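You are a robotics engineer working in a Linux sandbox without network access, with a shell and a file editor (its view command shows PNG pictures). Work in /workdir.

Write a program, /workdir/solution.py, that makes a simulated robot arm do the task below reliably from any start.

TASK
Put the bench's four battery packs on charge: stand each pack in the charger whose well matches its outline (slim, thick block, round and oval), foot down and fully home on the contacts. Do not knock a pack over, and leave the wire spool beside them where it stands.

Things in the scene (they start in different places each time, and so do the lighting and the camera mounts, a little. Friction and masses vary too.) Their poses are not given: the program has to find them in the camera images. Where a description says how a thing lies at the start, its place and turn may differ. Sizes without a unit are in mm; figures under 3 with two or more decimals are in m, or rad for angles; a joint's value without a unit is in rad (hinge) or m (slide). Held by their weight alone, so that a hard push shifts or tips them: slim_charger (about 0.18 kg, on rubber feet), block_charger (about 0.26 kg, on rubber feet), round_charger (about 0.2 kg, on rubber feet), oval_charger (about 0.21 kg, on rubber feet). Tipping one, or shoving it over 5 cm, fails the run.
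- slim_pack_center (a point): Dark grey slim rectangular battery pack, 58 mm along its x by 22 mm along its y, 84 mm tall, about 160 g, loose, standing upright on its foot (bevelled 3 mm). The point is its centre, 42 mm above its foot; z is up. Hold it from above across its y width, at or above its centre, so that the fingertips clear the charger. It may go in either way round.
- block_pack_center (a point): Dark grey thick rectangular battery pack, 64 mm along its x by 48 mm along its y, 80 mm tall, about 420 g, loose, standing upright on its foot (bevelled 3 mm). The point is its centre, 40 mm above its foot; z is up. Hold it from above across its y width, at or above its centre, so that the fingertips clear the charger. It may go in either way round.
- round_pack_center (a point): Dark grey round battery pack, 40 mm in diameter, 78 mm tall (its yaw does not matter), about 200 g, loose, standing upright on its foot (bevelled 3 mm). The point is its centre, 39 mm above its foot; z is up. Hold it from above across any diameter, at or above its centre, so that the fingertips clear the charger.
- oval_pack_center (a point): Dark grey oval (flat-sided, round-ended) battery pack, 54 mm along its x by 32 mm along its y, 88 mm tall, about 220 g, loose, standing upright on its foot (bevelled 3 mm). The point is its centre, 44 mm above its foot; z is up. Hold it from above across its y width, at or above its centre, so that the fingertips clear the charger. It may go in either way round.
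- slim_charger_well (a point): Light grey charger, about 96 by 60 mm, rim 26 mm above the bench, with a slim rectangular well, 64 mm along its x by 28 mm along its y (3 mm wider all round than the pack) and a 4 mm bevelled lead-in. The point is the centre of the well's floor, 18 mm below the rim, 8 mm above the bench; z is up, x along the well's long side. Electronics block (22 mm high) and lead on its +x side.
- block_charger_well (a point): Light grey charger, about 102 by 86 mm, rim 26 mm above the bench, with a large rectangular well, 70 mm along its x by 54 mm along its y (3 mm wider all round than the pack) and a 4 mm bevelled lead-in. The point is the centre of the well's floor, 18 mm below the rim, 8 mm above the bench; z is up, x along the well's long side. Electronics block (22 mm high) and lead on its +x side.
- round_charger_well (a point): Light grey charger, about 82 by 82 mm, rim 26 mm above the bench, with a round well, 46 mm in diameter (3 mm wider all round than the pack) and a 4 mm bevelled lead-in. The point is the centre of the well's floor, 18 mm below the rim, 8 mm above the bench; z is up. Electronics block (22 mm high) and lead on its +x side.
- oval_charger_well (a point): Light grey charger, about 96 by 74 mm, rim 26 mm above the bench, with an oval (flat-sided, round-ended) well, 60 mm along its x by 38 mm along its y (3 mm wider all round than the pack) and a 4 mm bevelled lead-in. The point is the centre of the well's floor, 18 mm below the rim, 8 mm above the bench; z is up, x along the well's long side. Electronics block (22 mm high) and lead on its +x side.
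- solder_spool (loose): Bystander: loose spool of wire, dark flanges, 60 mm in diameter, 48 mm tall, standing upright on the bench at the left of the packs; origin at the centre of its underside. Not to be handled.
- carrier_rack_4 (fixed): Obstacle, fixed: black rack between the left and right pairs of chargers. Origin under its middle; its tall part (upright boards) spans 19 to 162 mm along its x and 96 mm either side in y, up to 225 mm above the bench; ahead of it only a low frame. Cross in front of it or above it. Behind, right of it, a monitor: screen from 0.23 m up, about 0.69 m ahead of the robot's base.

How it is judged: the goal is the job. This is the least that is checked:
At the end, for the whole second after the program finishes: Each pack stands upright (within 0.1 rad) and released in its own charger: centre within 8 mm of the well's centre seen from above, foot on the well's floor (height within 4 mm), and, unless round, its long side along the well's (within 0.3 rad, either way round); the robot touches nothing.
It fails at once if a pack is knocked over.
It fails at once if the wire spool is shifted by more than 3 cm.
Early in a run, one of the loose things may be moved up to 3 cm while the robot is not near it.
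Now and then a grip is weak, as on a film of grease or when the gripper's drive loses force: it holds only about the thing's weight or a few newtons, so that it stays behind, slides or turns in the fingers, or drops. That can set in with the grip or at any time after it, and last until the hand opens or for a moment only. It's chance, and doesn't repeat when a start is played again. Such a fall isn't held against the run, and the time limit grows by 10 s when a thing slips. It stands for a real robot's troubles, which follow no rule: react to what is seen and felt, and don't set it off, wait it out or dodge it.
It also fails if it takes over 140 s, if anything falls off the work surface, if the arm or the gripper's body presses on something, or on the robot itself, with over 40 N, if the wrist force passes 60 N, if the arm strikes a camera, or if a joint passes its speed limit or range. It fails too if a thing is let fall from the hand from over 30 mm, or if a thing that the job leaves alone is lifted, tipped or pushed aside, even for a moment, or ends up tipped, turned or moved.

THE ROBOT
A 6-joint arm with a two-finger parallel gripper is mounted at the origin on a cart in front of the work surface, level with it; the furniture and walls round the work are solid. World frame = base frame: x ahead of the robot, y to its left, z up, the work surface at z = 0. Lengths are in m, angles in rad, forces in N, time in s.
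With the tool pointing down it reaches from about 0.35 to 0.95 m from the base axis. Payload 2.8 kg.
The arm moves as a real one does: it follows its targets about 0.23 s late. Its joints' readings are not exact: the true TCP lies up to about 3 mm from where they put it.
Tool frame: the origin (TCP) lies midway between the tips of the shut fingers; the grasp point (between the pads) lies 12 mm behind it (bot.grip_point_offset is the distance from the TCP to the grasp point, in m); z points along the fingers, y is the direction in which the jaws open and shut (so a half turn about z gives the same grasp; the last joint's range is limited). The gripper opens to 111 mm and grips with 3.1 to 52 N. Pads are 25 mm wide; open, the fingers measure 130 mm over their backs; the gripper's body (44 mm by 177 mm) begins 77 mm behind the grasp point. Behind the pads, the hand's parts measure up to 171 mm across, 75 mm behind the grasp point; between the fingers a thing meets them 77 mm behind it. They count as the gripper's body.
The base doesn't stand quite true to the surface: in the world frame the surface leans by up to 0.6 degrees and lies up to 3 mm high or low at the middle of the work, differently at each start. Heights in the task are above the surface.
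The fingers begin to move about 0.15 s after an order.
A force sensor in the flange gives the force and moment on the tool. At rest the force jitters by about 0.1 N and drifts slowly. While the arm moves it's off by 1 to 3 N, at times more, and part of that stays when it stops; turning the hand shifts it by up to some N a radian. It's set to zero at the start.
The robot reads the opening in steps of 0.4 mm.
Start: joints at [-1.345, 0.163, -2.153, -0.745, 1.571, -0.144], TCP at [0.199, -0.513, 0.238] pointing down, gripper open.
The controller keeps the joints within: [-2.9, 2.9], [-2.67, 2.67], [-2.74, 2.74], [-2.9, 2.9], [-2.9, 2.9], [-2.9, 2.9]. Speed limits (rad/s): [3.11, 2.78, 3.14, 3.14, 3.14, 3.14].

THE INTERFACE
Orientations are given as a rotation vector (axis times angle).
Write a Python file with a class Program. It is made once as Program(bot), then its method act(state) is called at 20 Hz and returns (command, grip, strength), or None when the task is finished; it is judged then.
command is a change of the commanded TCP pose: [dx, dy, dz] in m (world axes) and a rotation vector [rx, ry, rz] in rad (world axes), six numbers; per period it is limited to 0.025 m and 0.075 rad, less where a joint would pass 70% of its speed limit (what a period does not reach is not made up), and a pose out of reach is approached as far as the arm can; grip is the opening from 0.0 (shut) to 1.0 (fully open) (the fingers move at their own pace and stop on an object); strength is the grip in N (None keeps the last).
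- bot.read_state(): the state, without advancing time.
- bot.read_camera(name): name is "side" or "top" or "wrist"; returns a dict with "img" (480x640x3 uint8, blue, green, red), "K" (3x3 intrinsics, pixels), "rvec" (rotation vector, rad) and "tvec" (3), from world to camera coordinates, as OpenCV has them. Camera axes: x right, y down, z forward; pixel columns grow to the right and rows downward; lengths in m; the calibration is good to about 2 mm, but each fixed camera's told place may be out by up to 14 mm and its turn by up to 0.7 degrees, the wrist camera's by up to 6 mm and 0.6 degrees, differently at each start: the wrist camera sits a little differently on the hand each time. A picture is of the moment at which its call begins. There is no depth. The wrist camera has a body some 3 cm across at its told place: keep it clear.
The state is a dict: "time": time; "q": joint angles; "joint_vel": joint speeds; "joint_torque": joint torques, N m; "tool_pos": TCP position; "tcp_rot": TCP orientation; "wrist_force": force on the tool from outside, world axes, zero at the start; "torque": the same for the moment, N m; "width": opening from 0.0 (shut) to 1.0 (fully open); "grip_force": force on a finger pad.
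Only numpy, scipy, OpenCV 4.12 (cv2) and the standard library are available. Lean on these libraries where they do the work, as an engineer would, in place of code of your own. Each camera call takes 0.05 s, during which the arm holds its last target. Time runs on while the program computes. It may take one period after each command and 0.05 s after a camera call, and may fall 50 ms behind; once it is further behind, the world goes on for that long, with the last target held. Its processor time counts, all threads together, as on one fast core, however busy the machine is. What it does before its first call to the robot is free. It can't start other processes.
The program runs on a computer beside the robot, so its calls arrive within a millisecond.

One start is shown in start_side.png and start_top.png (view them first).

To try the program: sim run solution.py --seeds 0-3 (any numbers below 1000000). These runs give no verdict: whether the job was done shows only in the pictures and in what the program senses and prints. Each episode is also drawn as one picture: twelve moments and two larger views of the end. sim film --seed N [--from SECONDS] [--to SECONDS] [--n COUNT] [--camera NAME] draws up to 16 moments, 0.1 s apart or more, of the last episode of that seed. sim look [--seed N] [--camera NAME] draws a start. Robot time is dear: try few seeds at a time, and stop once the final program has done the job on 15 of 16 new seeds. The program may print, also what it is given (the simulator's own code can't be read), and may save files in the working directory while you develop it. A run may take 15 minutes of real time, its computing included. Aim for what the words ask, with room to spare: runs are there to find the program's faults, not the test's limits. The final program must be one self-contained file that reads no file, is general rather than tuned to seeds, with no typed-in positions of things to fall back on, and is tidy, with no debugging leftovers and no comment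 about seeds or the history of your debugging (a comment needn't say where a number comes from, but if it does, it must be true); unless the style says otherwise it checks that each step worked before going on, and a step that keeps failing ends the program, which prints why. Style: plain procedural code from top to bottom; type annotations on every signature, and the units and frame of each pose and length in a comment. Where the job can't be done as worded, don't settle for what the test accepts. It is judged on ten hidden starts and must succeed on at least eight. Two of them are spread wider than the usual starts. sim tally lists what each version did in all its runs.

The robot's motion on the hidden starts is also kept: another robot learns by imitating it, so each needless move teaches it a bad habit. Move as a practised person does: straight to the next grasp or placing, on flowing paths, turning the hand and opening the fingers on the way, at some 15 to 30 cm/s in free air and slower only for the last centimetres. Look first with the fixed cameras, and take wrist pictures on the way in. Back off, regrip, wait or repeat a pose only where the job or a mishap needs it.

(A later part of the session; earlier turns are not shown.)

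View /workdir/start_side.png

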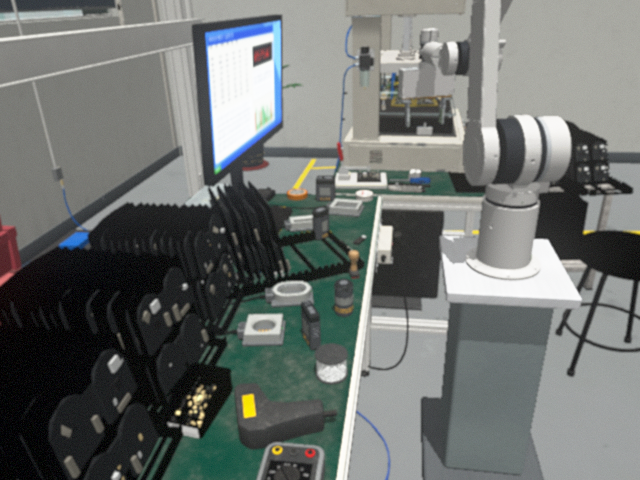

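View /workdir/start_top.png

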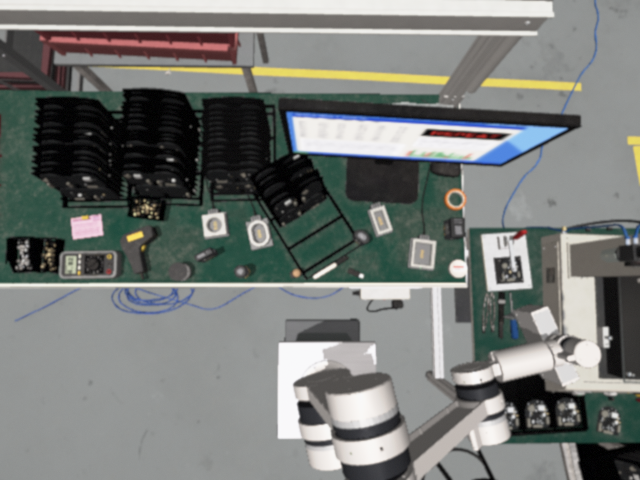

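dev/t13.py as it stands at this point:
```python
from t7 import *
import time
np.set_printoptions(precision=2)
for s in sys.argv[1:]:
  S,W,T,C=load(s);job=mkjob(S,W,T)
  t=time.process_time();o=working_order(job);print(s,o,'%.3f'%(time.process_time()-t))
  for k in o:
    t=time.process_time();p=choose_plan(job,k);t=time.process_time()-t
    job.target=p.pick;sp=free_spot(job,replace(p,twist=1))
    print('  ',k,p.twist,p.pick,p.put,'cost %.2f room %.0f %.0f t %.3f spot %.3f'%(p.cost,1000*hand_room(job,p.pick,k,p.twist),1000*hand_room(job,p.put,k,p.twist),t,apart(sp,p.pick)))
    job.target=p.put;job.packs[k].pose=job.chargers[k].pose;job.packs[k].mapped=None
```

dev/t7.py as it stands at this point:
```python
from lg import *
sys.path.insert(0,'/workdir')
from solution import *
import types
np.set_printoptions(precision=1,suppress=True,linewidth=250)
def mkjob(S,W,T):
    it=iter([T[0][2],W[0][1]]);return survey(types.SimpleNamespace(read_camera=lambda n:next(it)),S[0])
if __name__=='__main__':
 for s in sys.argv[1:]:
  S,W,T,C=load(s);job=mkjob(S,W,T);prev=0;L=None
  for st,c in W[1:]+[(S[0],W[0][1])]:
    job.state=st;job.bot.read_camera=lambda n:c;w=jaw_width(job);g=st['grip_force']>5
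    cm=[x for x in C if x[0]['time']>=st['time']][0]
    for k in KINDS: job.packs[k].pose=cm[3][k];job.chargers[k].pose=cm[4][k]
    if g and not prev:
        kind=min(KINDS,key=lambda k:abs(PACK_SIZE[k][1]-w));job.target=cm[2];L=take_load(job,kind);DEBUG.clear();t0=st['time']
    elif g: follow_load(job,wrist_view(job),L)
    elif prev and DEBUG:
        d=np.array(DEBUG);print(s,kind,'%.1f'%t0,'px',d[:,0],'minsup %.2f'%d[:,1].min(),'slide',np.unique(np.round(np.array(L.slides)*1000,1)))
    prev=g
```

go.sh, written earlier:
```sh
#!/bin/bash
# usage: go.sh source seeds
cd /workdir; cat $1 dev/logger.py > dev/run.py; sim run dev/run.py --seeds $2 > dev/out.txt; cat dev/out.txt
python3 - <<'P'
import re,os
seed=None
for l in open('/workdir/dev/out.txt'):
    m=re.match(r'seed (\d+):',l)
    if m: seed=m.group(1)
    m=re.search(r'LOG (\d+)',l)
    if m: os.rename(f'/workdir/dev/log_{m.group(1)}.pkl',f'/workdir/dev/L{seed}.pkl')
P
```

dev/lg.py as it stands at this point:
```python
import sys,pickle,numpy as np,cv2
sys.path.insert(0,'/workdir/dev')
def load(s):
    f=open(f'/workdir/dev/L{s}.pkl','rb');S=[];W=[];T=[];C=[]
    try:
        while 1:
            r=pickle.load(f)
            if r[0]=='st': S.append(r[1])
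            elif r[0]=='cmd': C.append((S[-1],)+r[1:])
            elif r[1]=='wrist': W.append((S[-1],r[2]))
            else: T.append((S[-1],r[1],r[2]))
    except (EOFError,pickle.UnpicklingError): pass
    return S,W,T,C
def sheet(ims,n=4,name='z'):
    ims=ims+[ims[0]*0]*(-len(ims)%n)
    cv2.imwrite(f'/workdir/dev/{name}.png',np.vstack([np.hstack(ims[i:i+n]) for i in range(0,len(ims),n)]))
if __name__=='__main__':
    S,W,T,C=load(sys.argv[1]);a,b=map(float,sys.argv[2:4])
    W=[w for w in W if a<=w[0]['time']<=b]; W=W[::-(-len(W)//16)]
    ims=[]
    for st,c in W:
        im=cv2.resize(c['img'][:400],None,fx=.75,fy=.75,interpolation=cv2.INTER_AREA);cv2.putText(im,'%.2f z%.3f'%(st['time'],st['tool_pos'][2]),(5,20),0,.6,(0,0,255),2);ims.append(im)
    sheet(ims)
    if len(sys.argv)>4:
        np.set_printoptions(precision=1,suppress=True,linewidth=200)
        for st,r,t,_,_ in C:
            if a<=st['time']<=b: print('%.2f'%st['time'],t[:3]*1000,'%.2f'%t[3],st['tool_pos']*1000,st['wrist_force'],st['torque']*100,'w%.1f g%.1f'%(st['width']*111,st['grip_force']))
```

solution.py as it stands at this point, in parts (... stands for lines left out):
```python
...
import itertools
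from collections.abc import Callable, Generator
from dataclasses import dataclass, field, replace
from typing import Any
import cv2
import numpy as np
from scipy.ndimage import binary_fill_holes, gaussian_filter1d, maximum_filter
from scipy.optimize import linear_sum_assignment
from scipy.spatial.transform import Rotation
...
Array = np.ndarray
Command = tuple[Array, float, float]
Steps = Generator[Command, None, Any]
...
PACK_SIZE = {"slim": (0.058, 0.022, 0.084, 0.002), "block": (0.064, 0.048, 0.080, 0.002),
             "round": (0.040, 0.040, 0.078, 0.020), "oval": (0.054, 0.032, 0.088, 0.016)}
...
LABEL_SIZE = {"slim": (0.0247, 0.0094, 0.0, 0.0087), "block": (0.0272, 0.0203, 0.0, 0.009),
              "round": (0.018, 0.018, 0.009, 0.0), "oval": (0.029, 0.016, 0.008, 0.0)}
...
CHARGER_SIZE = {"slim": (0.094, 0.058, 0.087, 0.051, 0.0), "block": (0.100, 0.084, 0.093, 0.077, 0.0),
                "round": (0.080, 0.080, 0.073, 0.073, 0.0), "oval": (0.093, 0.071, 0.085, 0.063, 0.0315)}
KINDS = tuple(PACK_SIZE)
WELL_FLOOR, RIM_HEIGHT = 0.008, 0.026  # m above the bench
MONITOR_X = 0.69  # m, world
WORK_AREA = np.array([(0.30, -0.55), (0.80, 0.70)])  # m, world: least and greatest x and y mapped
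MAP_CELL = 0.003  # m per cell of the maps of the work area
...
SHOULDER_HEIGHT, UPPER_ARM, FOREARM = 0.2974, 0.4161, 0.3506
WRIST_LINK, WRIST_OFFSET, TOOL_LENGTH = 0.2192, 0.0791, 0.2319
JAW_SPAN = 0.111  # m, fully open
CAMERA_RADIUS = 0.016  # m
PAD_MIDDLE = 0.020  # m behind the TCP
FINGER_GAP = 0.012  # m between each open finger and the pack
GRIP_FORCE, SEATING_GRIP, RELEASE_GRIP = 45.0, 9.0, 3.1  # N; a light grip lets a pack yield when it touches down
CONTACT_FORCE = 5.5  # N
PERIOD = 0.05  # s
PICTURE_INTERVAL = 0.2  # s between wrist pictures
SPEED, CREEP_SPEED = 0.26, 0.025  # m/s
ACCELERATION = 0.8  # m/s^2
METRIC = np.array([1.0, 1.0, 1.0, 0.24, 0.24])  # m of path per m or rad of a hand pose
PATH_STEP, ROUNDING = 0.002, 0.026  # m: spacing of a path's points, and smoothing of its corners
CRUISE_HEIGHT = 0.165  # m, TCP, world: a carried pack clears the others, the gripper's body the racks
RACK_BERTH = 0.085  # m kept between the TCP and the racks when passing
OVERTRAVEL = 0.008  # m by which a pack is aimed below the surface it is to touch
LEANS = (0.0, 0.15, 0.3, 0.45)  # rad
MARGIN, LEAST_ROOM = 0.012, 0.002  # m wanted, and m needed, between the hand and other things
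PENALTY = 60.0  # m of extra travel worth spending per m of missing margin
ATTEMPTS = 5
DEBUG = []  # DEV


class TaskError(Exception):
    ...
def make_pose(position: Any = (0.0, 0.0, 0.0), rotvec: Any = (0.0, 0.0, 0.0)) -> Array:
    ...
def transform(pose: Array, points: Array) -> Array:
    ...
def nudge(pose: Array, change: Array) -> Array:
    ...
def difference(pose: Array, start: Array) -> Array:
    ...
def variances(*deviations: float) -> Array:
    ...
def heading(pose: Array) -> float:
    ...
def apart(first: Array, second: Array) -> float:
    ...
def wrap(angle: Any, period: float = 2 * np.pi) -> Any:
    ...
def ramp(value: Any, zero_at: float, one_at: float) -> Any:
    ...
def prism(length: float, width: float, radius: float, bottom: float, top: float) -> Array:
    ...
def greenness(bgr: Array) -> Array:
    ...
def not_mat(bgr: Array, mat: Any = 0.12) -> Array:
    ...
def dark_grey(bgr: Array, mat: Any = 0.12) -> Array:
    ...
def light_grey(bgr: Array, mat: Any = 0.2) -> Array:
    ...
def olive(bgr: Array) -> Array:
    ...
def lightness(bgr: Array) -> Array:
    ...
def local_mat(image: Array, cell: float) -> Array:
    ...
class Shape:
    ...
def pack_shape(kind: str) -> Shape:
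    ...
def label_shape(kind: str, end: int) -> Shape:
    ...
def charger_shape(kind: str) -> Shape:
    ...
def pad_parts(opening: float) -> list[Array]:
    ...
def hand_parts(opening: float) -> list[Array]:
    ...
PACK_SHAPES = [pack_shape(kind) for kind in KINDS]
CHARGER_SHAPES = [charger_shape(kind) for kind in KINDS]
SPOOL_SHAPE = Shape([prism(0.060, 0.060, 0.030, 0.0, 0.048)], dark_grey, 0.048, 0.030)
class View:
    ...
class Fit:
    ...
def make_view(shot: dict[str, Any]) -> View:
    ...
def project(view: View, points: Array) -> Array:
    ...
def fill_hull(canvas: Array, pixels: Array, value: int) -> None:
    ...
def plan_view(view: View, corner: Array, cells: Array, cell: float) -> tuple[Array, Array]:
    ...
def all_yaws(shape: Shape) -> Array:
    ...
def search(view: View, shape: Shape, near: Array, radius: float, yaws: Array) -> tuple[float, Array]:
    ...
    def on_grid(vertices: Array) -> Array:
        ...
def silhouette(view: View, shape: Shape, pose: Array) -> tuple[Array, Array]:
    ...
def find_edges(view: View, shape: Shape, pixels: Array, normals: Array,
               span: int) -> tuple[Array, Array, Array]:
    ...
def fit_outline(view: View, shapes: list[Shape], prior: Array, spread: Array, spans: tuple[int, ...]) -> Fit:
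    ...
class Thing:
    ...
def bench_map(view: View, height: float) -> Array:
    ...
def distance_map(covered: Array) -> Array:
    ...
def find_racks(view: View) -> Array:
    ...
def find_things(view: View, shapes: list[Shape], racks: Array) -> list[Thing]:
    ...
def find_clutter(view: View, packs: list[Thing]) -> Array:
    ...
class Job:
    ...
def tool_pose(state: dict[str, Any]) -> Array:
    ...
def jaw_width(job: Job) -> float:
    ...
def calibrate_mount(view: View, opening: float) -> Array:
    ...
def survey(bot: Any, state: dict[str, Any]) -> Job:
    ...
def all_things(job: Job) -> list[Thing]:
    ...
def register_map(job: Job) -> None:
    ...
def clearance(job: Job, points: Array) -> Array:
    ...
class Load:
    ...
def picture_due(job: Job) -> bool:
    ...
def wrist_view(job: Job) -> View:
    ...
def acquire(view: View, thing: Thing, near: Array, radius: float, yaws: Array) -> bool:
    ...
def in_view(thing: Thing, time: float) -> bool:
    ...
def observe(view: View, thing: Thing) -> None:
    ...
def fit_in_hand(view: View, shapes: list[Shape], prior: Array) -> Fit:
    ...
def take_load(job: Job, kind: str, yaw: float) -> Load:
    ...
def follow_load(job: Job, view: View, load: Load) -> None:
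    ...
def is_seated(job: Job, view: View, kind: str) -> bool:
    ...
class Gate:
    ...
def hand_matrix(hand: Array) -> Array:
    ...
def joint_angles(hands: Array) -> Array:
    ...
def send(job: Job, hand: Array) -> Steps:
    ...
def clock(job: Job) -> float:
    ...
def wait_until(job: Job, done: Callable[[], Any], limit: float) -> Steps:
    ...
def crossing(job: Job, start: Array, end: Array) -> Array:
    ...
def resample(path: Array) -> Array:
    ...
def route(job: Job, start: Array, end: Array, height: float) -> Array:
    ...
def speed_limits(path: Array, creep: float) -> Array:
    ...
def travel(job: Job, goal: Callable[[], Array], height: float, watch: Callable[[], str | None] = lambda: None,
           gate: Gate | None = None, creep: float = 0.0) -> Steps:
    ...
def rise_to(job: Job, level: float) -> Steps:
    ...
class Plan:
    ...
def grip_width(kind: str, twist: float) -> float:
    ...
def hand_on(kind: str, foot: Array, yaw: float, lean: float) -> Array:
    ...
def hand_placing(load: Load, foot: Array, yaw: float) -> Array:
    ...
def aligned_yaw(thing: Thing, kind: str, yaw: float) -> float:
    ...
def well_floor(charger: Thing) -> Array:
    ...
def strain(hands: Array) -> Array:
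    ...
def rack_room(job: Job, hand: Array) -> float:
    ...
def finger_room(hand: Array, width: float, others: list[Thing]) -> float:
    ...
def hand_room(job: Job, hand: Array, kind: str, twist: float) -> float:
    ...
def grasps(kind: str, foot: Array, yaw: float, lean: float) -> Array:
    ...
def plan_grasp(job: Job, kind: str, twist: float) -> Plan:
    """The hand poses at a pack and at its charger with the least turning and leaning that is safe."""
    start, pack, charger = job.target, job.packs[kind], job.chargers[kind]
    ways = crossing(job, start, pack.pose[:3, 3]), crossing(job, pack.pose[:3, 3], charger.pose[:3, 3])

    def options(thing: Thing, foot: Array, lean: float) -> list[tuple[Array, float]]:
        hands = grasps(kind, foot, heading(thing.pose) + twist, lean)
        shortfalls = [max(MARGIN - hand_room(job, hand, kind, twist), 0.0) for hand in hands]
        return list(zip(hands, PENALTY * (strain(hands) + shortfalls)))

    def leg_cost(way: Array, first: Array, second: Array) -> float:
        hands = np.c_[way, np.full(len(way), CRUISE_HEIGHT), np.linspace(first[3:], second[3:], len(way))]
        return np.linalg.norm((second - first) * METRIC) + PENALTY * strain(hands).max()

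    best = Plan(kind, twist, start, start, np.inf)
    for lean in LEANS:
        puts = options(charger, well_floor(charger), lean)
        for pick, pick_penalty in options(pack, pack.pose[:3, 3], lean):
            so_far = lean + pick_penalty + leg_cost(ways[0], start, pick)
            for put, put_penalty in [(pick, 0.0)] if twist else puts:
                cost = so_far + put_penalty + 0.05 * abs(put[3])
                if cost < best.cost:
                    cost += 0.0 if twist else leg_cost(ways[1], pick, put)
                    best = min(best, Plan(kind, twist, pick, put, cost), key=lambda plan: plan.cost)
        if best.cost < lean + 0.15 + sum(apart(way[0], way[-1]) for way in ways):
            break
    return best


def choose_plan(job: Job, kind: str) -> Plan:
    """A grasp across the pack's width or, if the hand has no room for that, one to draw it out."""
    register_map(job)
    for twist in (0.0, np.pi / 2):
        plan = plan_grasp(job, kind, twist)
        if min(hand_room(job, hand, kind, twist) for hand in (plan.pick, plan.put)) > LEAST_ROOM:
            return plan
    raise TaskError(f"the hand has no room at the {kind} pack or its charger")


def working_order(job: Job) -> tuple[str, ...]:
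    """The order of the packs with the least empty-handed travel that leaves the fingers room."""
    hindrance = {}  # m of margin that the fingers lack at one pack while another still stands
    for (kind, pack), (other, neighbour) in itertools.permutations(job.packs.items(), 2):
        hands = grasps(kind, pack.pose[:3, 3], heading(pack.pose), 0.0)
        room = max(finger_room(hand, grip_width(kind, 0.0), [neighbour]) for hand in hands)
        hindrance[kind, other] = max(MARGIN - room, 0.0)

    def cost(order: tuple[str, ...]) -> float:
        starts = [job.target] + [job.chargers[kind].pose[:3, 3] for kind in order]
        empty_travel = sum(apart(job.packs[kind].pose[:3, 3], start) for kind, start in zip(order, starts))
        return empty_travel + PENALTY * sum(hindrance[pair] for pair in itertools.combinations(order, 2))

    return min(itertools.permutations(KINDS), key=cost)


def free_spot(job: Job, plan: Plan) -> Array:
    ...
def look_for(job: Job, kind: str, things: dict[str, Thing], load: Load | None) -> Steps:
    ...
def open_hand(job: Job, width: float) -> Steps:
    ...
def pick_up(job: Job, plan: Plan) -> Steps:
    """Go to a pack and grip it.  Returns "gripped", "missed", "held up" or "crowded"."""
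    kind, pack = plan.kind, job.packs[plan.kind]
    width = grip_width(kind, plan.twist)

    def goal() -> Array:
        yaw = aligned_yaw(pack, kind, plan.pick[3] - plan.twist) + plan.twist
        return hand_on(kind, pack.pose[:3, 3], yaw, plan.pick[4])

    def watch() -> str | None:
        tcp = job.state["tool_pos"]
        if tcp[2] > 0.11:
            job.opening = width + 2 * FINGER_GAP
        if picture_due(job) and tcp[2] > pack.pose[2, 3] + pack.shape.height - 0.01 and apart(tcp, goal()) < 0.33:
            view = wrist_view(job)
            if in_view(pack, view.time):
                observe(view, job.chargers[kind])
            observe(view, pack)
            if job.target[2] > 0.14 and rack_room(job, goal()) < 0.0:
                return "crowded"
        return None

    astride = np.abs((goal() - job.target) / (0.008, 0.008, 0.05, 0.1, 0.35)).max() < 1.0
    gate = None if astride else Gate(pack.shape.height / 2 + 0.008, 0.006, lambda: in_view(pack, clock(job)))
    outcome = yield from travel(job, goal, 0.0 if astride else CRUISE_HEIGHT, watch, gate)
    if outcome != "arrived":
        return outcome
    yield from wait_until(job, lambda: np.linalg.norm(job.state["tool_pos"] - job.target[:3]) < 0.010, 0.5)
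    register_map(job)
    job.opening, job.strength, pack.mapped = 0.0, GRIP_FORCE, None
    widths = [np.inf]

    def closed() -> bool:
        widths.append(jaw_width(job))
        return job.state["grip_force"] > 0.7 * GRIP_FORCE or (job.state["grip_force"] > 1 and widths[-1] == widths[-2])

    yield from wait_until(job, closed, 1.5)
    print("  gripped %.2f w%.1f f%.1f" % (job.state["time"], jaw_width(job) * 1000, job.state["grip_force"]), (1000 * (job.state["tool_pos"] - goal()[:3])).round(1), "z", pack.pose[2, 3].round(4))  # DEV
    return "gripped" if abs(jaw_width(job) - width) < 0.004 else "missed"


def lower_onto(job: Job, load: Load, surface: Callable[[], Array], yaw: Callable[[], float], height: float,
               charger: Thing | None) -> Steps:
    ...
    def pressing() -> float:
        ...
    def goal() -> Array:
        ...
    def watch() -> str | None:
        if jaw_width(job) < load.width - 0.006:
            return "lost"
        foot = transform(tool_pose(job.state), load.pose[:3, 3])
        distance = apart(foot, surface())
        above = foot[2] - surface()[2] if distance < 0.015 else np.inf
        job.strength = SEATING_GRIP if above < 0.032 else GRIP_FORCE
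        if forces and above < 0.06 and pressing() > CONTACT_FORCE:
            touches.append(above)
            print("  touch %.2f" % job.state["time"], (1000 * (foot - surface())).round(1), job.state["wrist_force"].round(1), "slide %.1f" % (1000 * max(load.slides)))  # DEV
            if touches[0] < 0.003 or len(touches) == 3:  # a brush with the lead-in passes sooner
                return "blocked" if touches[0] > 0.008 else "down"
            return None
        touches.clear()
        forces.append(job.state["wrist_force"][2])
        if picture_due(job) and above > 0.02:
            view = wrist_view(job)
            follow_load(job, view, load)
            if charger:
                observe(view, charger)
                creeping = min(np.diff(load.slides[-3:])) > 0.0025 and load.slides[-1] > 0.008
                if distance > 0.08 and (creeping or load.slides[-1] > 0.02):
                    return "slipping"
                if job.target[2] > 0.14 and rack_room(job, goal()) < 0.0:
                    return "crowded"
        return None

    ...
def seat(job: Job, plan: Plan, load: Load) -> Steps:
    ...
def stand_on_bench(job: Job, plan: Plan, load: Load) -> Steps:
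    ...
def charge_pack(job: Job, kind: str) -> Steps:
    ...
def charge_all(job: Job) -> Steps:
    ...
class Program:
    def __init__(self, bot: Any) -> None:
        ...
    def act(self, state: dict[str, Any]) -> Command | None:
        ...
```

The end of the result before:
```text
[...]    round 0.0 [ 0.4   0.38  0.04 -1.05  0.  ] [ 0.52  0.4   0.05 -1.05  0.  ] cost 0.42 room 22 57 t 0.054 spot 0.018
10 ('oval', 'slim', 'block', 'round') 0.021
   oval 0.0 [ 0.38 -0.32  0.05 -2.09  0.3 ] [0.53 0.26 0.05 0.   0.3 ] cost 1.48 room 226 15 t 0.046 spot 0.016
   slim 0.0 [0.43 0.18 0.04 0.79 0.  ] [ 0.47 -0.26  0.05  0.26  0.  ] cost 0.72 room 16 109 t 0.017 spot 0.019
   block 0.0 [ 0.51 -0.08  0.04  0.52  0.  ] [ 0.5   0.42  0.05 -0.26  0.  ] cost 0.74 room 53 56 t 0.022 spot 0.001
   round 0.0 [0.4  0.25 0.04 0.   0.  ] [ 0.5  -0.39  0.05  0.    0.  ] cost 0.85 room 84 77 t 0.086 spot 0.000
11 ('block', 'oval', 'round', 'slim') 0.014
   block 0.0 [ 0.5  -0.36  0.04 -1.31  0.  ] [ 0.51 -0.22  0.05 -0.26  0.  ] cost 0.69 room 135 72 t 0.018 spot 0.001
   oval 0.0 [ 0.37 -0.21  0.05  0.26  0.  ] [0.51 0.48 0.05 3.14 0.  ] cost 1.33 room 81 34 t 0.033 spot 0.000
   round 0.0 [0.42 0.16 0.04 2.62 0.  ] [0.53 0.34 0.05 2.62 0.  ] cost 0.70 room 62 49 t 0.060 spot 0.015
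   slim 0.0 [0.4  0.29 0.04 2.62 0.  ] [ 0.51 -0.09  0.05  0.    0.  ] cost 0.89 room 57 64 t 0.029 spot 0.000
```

```bash
cd /workdir && cat > dev/edlib.py <<'E'
s=open('/workdir/solution.py').read()
def rep(a,b,n=1):
    global s
    assert s.count(a)==n,(s.count(a),a)
    s=s.replace(a,b)
def between(a,b,new):
    global s
    i=s.index(a);j=s.index(b,i);s=s[:i]+new+s[j:]
def save(): open('/workdir/solution.py','w').write(s)
E
cat > dev/ed2.py <<'E'
from edlib import *
rep('''        if best.cost < lean + 0.15 + sum(apart(way[0], way[-1]) for way in ways):
            break
''','')
rep('''    for lean in LEANS:
''','''    shortest = sum(apart(way[0], way[-1]) for way in ways[:1 if twist else 2])
    for lean in LEANS:
        if best.cost < shortest + lean:
            break
''')
between('    register_map(job)\n    for twist','def working_order','''    register_map(job)
    plan = plan_grasp(job, kind, 0.0)
    if hand_room(job, plan.pick, kind, 0.0) < 0.75 * MARGIN:
        plan = max(plan, plan_grasp(job, kind, np.pi / 2),
                   key=lambda option: hand_room(job, option.pick, kind, option.twist))
    if min(hand_room(job, hand, kind, plan.twist) for hand in (plan.pick, plan.put)) < LEAST_ROOM:
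        raise TaskError(f"the hand has no room at the {kind} pack or its charger")
    return plan


''')
rep("rack_room(job, goal()) < 0.0","rack_room(job, goal()) < LEAST_ROOM",2)
rep("0.012, 0.002  # m wanted","0.012, 0.003  # m wanted")
save()
E
cd dev; python3 ed2.py; cd ..; OMP_NUM_THREADS=1 python3 dev/t13.py 8 10; dev/go.sh solution.py 8 | grep -v "waited 0.00\|LOG"
```

```text
8 ('round', 'oval', 'block', 'slim') 0.014
   round 0.0 [ 0.48 -0.41  0.04 -1.05  0.  ] [ 0.44  0.23  0.05 -0.52  0.  ] cost 1.05 room 139 37 t 0.062 spot 0.022
   oval 0.0 [ 0.51  0.32  0.05 -0.79  0.  ] [0.48 0.47 0.05 0.   0.  ] cost 0.37 room 53 56 t 0.014 spot 0.011
   block 1.5707963267948966 [0.5  0.1  0.04 0.79 0.3 ] [0.5  0.1  0.04 0.79 0.3 ] cost 0.76 room 14 14 t 0.058 spot 0.055
   slim 0.0 [ 0.39 -0.19  0.04  1.57  0.  ] [ 0.52 -0.32  0.05 -0.26  0.  ] cost 0.86 room 92 68 t 0.029 spot 0.000
10 ('oval', 'slim', 'block', 'round') 0.013
   oval 0.0 [ 0.38 -0.32  0.05 -2.09  0.3 ] [0.53 0.26 0.05 0.   0.3 ] cost 1.48 room 226 15 t 0.030 spot 0.016
   slim 0.0 [0.43 0.18 0.04 0.79 0.  ] [ 0.47 -0.26  0.05  0.26  0.  ] cost 0.72 room 16 109 t 0.011 spot 0.019
   block 0.0 [ 0.51 -0.08  0.04  0.52  0.  ] [ 0.5   0.42  0.05 -0.26  0.  ] cost 0.74 room 53 56 t 0.014 spot 0.001
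   round 0.0 [0.4  0.25 0.04 0.   0.  ] [ 0.5  -0.39  0.05  0.    0.  ] cost 0.85 room 84 77 t 0.060 spot 0.000
seed 8: ran (48.31 s, 0.61 s of it while the program computed)
  peaks (forces smoothed over 0.04 s; joint_speed as a share of its limit): {'wrist_N': 20.3, 'joint_speed': 0.38}
  printed:
    round 0.0 [ 0.483 -0.415  0.041 -1.047  0.   ] [ 0.441  0.233  0.049 -0.524  0.   ] 1.05
      gripped 3.31 w39.1 f45.3 [ 0.7 -1.2  2.4] z 0.0005
      touch 7.71 [ 0.1  0.1 -3.2] [ 2.8 -0.4  5. ] slide 1.2
      unloaded 7.91 1.1
      seated? [-0.1 -0.2 -1.4] 1.0 1.0
    oval 0.0 [ 0.511  0.328  0.048 -0.785  0.   ] [0.485 0.477 0.056 0.    0.   ] 0.37
        waited 0.25
      gripped 10.91 w31.9 f44.9 [1.4 0.4 2.8] z 0.0044
      touch 13.41 [ 0.4  1.  -0.4] [ 3.3 -4.8 14.4] slide 0.0
      unloaded 13.56 5.0
      seated? [-0.3  0.7 -0.9] 1.0 0.93
    block 1.5707963267948966 [ 0.489  0.103  0.046 -2.356  0.   ] [ 0.489  0.103  0.046 -2.356  0.   ] 0.77
      gripped 18.06 w63.9 f44.8 [ 0.6 -0.3  2.2] z 0.0031
    block pack: in a tight spot, standing it on the bench for a new grip
      touch 20.06 [-0.5 -0.9 -0.4] [-9.4  9.7 14. ] slide 0.0
      unloaded 20.26 0.2
    block 0.0 [ 0.454  0.069  0.045 -0.934  0.   ] [ 0.547 -0.187  0.054 -0.262  0.   ] 0.71
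      gripped 23.46 w47.9 f45.0 [ 0.9 -0.2  2.3] z 0.0033
      touch 26.41 [-0.6  0.2  0.5] [ 1.7  5.8 14.9] slide 0.0
      unloaded 26.66 2.7
      seated? [-2.6  1.1 -0.7] 1.0 1.0
    slim 0.0 [ 0.386 -0.185  0.047 -1.571  0.   ] [ 0.515 -0.313  0.055 -0.262  0.   ] 0.74
        waited 0.05
      gripped 30.26 w22.0 f44.8 [ 0.8 -1.2  1.9] z 0.004
      touch 32.96 [-0.8  0.6 13.5] [15.   0.  13.2] slide 0.0
      touch 33.01 [-0.6  0.3 10.6] [12.5 -1.6  9.9] slide 0.0
      touch 33.06 [-0.6  0.3  8.1] [11.8 -1.5  8. ] slide 0.0
    slim pack: blocked at its charger, trying again
      touch 34.46 [ 2.3 -1.3 13. ] [11.4 -1.7  7.4] slide 5.2
      touch 34.51 [ 2.4 -1.5 10. ] [10.2  0.5 19.2] slide 5.2
      touch 34.56 [ 2.6 -1.6  7.8] [ 8.6  2.  17.6] slide 5.2
        waited 0.35
    slim pack: blocked at its charger, trying again
      touch 35.56 [-0.7 -0.9  8.1] [ 5.8  2.6 16.1] slide 10.0
      touch 35.61 [ 0.5 -1.7  6.6] [ 7.2  6.  17.2] slide 10.0
      touch 35.66 [ 1.  -1.8  5.2] [ 6.9  6.6 17.5] slide 10.0
    slim pack: blocked at its charger, trying again
    slim pack: blocked, standing it on the bench for a new grip
      touch 37.86 [ 0.7 -0.4  1.3] [3.6 1.1 7.8] slide 22.7
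      unloaded 37.96 4.3
    slim 0.0 [ 0.637 -0.371  0.048 -0.244  0.45 ] [ 0.533 -0.306  0.051 -0.244  0.45 ] 0.63
      gripped 39.21 w22.0 f44.9 [ 0.9 -1.1  2.6] z 0.004
    slim pack: lost, looking for it
      seated? [-0.1 -0.3 -0.1] 0.0 0.2
    slim 0.0 [ 0.63  -0.369  0.048 -0.272  0.45 ] [ 0.533 -0.306  0.051 -0.244  0.45 ] 0.77
      gripped 42.96 w22.0 f44.7 [-0.2 -1.3  2.8] z -0.0013
        waited 0.35
      touch 45.66 [ 0.4 -1.  -1.2] [3.8 2.8 8. ] slide 0.0
      unloaded 45.91 0.6
      seated? [ 2.9 -1.8  0.3] 1.0 1.0
    All four packs are on charge.
seed 8 drawn, picture: /workdir/pics/film_34_8.png
1 run
```

```bash
cd /workdir && python3 dev/lg.py 8 30.3 34.6 p | awk 'NR>25'; cat > dev/t14.py <<'E'
from t7 import *
S,W,T,C=load(sys.argv[1]);a,b=map(float,sys.argv[2:4]);k=sys.argv[4]
job=mkjob(S,W,T);ims=[]
for st,c in W:
  if a<=st['time']<=b:
    job.state=st;job.bot.read_camera=lambda n:c;v=wrist_view(job)
    cm=[x for x in C if x[0]['time']>=st['time']][0];p=cm[4][k]
    im=c['img'].copy()
    for q in project(v,transform(p,silhouette(v,job.chargers[k].shape,p)[0])): cv2.circle(im,tuple(int(x) for x in q),1,(0,0,255),-1)
    for q in project(v,transform(p,job.chargers[k].shape.patch)): cv2.circle(im,tuple(int(x) for x in q),2,(255,0,0),-1)
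    cv2.putText(im,'%.2f z%.3f'%(st['time'],st['tool_pos'][2]),(5,20),0,.6,(0,0,255),2);ims.append(im[:400])
    print('%.2f'%st['time'],p[:3,3]*1000,'%.3f'%heading(p))
sheet(ims[::-(-len(ims)//9)],3,'z2')
E
python3 dev/t14.py 8 31.0 33 slim;python3 dev/t14.py 8 43.5 47 slim | tail -12; python3 dev/t14.py 8 31.0 33 slim >/dev/null
```

View /workdir/dev/z2.png

```text
32.01 [ 518.1 -292.2  161.6] -0.46 [ 484.2 -263.8  165.7] [ 4.7 -0.5 -2.9] [ 0.2  0.6 -5.1] w22.0 g44.8
32.06 [ 525.1 -298.3  156.9] -0.38 [ 489.4 -268.3  165.4] [ 4.5 -1.  -2.7] [ 2.5  3.4 -6.3] w22.0 g44.8
32.16 [ 530.4 -302.9  150.2] -0.32 [ 501.3 -278.2  165. ] [ 4.1 -2.5 -2.8] [-4.6 -5.2 -6.2] w22.0 g44.8
32.21 [ 532.8 -304.9  143.6] -0.28 [ 506.4 -282.5  164. ] [ 4.5 -1.3 -0.6] [-0.9 -1.6 -5.9] w22.0 g44.8
32.26 [ 535.1 -306.9  125.7] -0.24 [ 511.2 -286.6  162.7] [ 6.3 -0.9 -1.3] [ 1.5  0.9 -8.1] w22.0 g44.8
32.36 [ 535.5 -307.3  113.2] -0.24 [ 520.1 -294.2  156.7] [ 7.3 -0.3 -0.4] [-5.  -5.8 -7.4] w22.0 g44.8
32.41 [ 535.6 -307.4  101.3] -0.24 [ 522.6 -296.5  151.1] [ 6.1 -1.6 -2.3] [ 1.1  1.4 -6.4] w22.0 g44.8
32.46 [ 535.7 -307.3   81.7] -0.24 [ 525.3 -298.8  145.2] [ 5.9 -0.3 -1.1] [-0.2  0.3 -7. ] w22.0 g44.8
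32.56 [ 535.7 -307.3   74.2] -0.24 [ 529.7 -302.6  128.6] [ 5.9  0.4 -2.7] [-4.  -6.1 -7.4] w22.0 g44.8
32.61 [ 535.8 -307.3   68.7] -0.24 [ 530.3 -303.2  118.5] [ 6.6  0.9 -3.4] [-0.4  1.  -7.7] w22.0 g44.8
32.66 [ 535.6 -307.3   59.7] -0.24 [ 531.2 -303.9  108.8] [ 6.8  0.8 -1. ] [-1.4 -1.7 -6.9] w22.0 g44.8
32.76 [ 535.6 -307.3   57.7] -0.24 [ 532.4 -304.9   89.7] [ 8.5 -3.5 -0.7] [-0.9 -2.1 -8.9] w22.0 g44.8
32.81 [ 535.5 -307.3   56.2] -0.24 [ 532.4 -304.9   81.4] [ 6.4 -2.8 -3.1] [ 0.2  0.5 -7.5] w22.0 g44.8
32.86 [ 535.4 -307.1   53.7] -0.25 [ 532.6 -305.1   74.9] [ 6.6 -0.5 -3.6] [ 0.1 -1.6 -7.5] w22.0 g9.0
32.96 [ 535.4 -307.    52.4] -0.25 [ 534.6 -306.4   66.9] [15.   0.  13.2] [  37.3 -159.9  -18.7] w22.0 g9.0
33.01 [ 535.4 -307.    51.1] -0.25 [ 534.8 -306.6   64. ] [12.5 -1.6  9.9] [ -26.4 -109.4   -9.6] w22.0 g9.0
33.06 [ 535.4 -307.    63.5] -0.25 [ 534.7 -306.6   61.5] [11.8 -1.5  8. ] [-20.  -87.5  -8.4] w22.0 g9.0
33.11 [ 535.4 -307.    65.5] -0.25 [ 534.8 -306.7   59.6] [11.5 -0.2 14.6] [  2.  -80.1 -10.3] w22.0 g9.0
33.16 [ 535.4 -307.    69.5] -0.25 [ 535.1 -306.9   58.5] [10.3  1.1 17.4] [ 41.8 -50.7 -11.2] w22.0 g9.0
33.21 [ 535.5 -307.    75.6] -0.25 [ 535.1 -306.8   58.3] [ 9.9  0.8 15.3] [ 34.9 -58.8  -9.8] w22.0 g9.0
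33.26 [ 535.6 -307.    83.6] -0.25 [ 534.9 -306.8   58.7] [ 9.4 -0.8  0.9] [  2.9 -54.   -8.4] w22.0 g9.0
33.31 [ 535.8 -307.    91.4] -0.25 [ 534.1 -306.2   59.2] [ 7.2 -0.3 -2.6] [-5.8 -9.3 -8.2] w22.0 g9.0
33.36 [ 536.  -307.    96.8] -0.25 [ 533.3 -305.5   61.2] [ 6.6 -0.2 -3.4] [ -3.  -14.5  -8.2] w22.0 g9.0
33.41 [ 536.7 -307.    96.8] -0.25 [ 532.9 -305.3   65.4] [ 6.3  0.4 -3.5] [-4.6 -0.9 -7.7] w22.0 g9.0
33.46 [ 536.9 -307.    92.9] -0.25 [ 532.9 -305.3   71.6] [ 7.2 -0.2 -3.2] [ -0.9  -2.  -10. ] w22.0 g9.0
33.51 [ 533.9 -306.2   82.7] -0.25 [ 533.3 -305.6   79. ] [ 6.5 -0.4 -2.3] [ 2.2  3.6 -9. ] w22.0 g9.0
33.61 [ 533.2 -306.    77.5] -0.25 [ 536.3 -307.8   92.5] [ 7.1 -0.2 -0.1] [-0.8 -2.8 -7.8] w22.0 g9.0
33.66 [ 532.5 -305.8   76.2] -0.25 [ 537.1 -308.5   95.2] [ 7.4 -0.3 -0.7] [-4.5 -6.1 -9.1] w22.0 g45.0
33.71 [ 531.4 -305.5   74.8] -0.25 [ 537.1 -308.4   94.8] [ 6.9 -1.1 -1.1] [-3.9 -7.8 -7.7] w22.0 g45.0
33.81 [ 531.2 -305.4   74.6] -0.25 [ 537.4 -308.7   90.4] [ 7.1 -0.4 -1.6] [-1.8 -2.6 -7.5] w22.0 g45.0
33.86 [ 531.1 -305.4   74.5] -0.25 [ 537.  -308.6   86.8] [ 8.3 -0.9 -1.4] [-4.4 -5.2 -9.5] w22.0 g45.0
33.91 [ 530.9 -305.3   73.6] -0.25 [ 535.3 -307.9   82.4] [ 7.  -0.3 -2.3] [-0.2 -1.2 -7.7] w22.0 g45.0
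34.01 [ 530.6 -305.1   73.4] -0.25 [ 532.4 -306.6   76.7] [ 6.4 -1.2 -1.8] [ 1.1  1.2 -8.1] w22.0 g45.0
34.06 [ 530.6 -305.1   71.3] -0.25 [ 531.8 -306.4   75.7] [ 6.4 -0.8 -2.4] [ 0.1  0.2 -8.2] w22.0 g9.0
34.11 [ 530.6 -305.2   59.1] -0.25 [ 531.6 -306.4   75.5] [ 7.1 -0.8 -2.2] [-1.5 -0.9 -9.4] w22.0 g9.0
34.21 [ 530.2 -305.2   55.9] -0.25 [ 531.5 -306.5   75.3] [ 6.3 -0.5 -1.9] [ 0.2 -0.9 -8.9] w22.0 g9.0
34.26 [ 530.  -305.1   53.1] -0.25 [ 531.5 -306.5   74.6] [ 6.9  0.3 -1. ] [ 2.9  2.3 -8.5] w22.0 g9.0
34.31 [ 529.5 -305.    49.6] -0.25 [ 531.9 -306.8   72.9] [ 6.9 -0.1 -0.3] [-0.8 -1.5 -8.5] w22.0 g9.0
34.41 [ 529.4 -304.9   48.2] -0.25 [ 531.3 -306.3   64.4] [ 8.3 -0.7  1.2] [-15.4 -32.1  -6.8] w22.0 g9.0
34.46 [ 529.3 -304.9   46.9] -0.25 [ 531.7 -306.3   60.7] [11.4 -1.7  7.4] [-16.6 -77.9 -10. ] w22.0 g9.0
34.51 [ 529.3 -304.9   45.6] -0.25 [ 531.8 -306.4   57.7] [10.2  0.5 19.2] [ 20.9 -56.7 -10.6] w22.0 g9.0
34.56 [ 529.3 -304.9   57.5] -0.25 [ 531.9 -306.6   55.5] [ 8.6  2.  17.6] [ 50.3 -37.3 -11.5] w22.0 g9.0
31.06 [ 536.2 -306.3   -0.4] -0.244
31.26 [ 535.9 -306.2   -0.3] -0.243
31.46 [ 535.3 -306.4   -0.3] -0.243
31.66 [ 534.9 -306.8   -0.3] -0.243
31.86 [ 535.  -307.    -0.4] -0.243
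32.06 [ 534.5 -307.1   -0.4] -0.243
32.26 [ 534.5 -307.1   -0.4] -0.242
32.46 [ 534.6 -307.    -0.4] -0.244
32.66 [ 534.3 -307.    -0.5] -0.245
32.86 [ 534.2 -306.7   -0.5] -0.247
43.56 [ 521.9 -303.3   -1.1] -0.244
43.76 [ 521.9 -303.3   -1.1] -0.244
43.96 [ 521.9 -303.3   -1.1] -0.244
44.16 [ 521.9 -303.3   -1.1] -0.244
44.36 [ 521.9 -303.3   -1.1] -0.244
44.56 [ 521.9 -303.3   -1.1] -0.244
44.76 [ 523.4 -303.7   -0.6] -0.238
44.96 [ 523.3 -303.6   -0.1] -0.238
45.16 [ 523.2 -303.7    0.2] -0.237
46.21 [ 523.2 -303.7    0.2] -0.237
```

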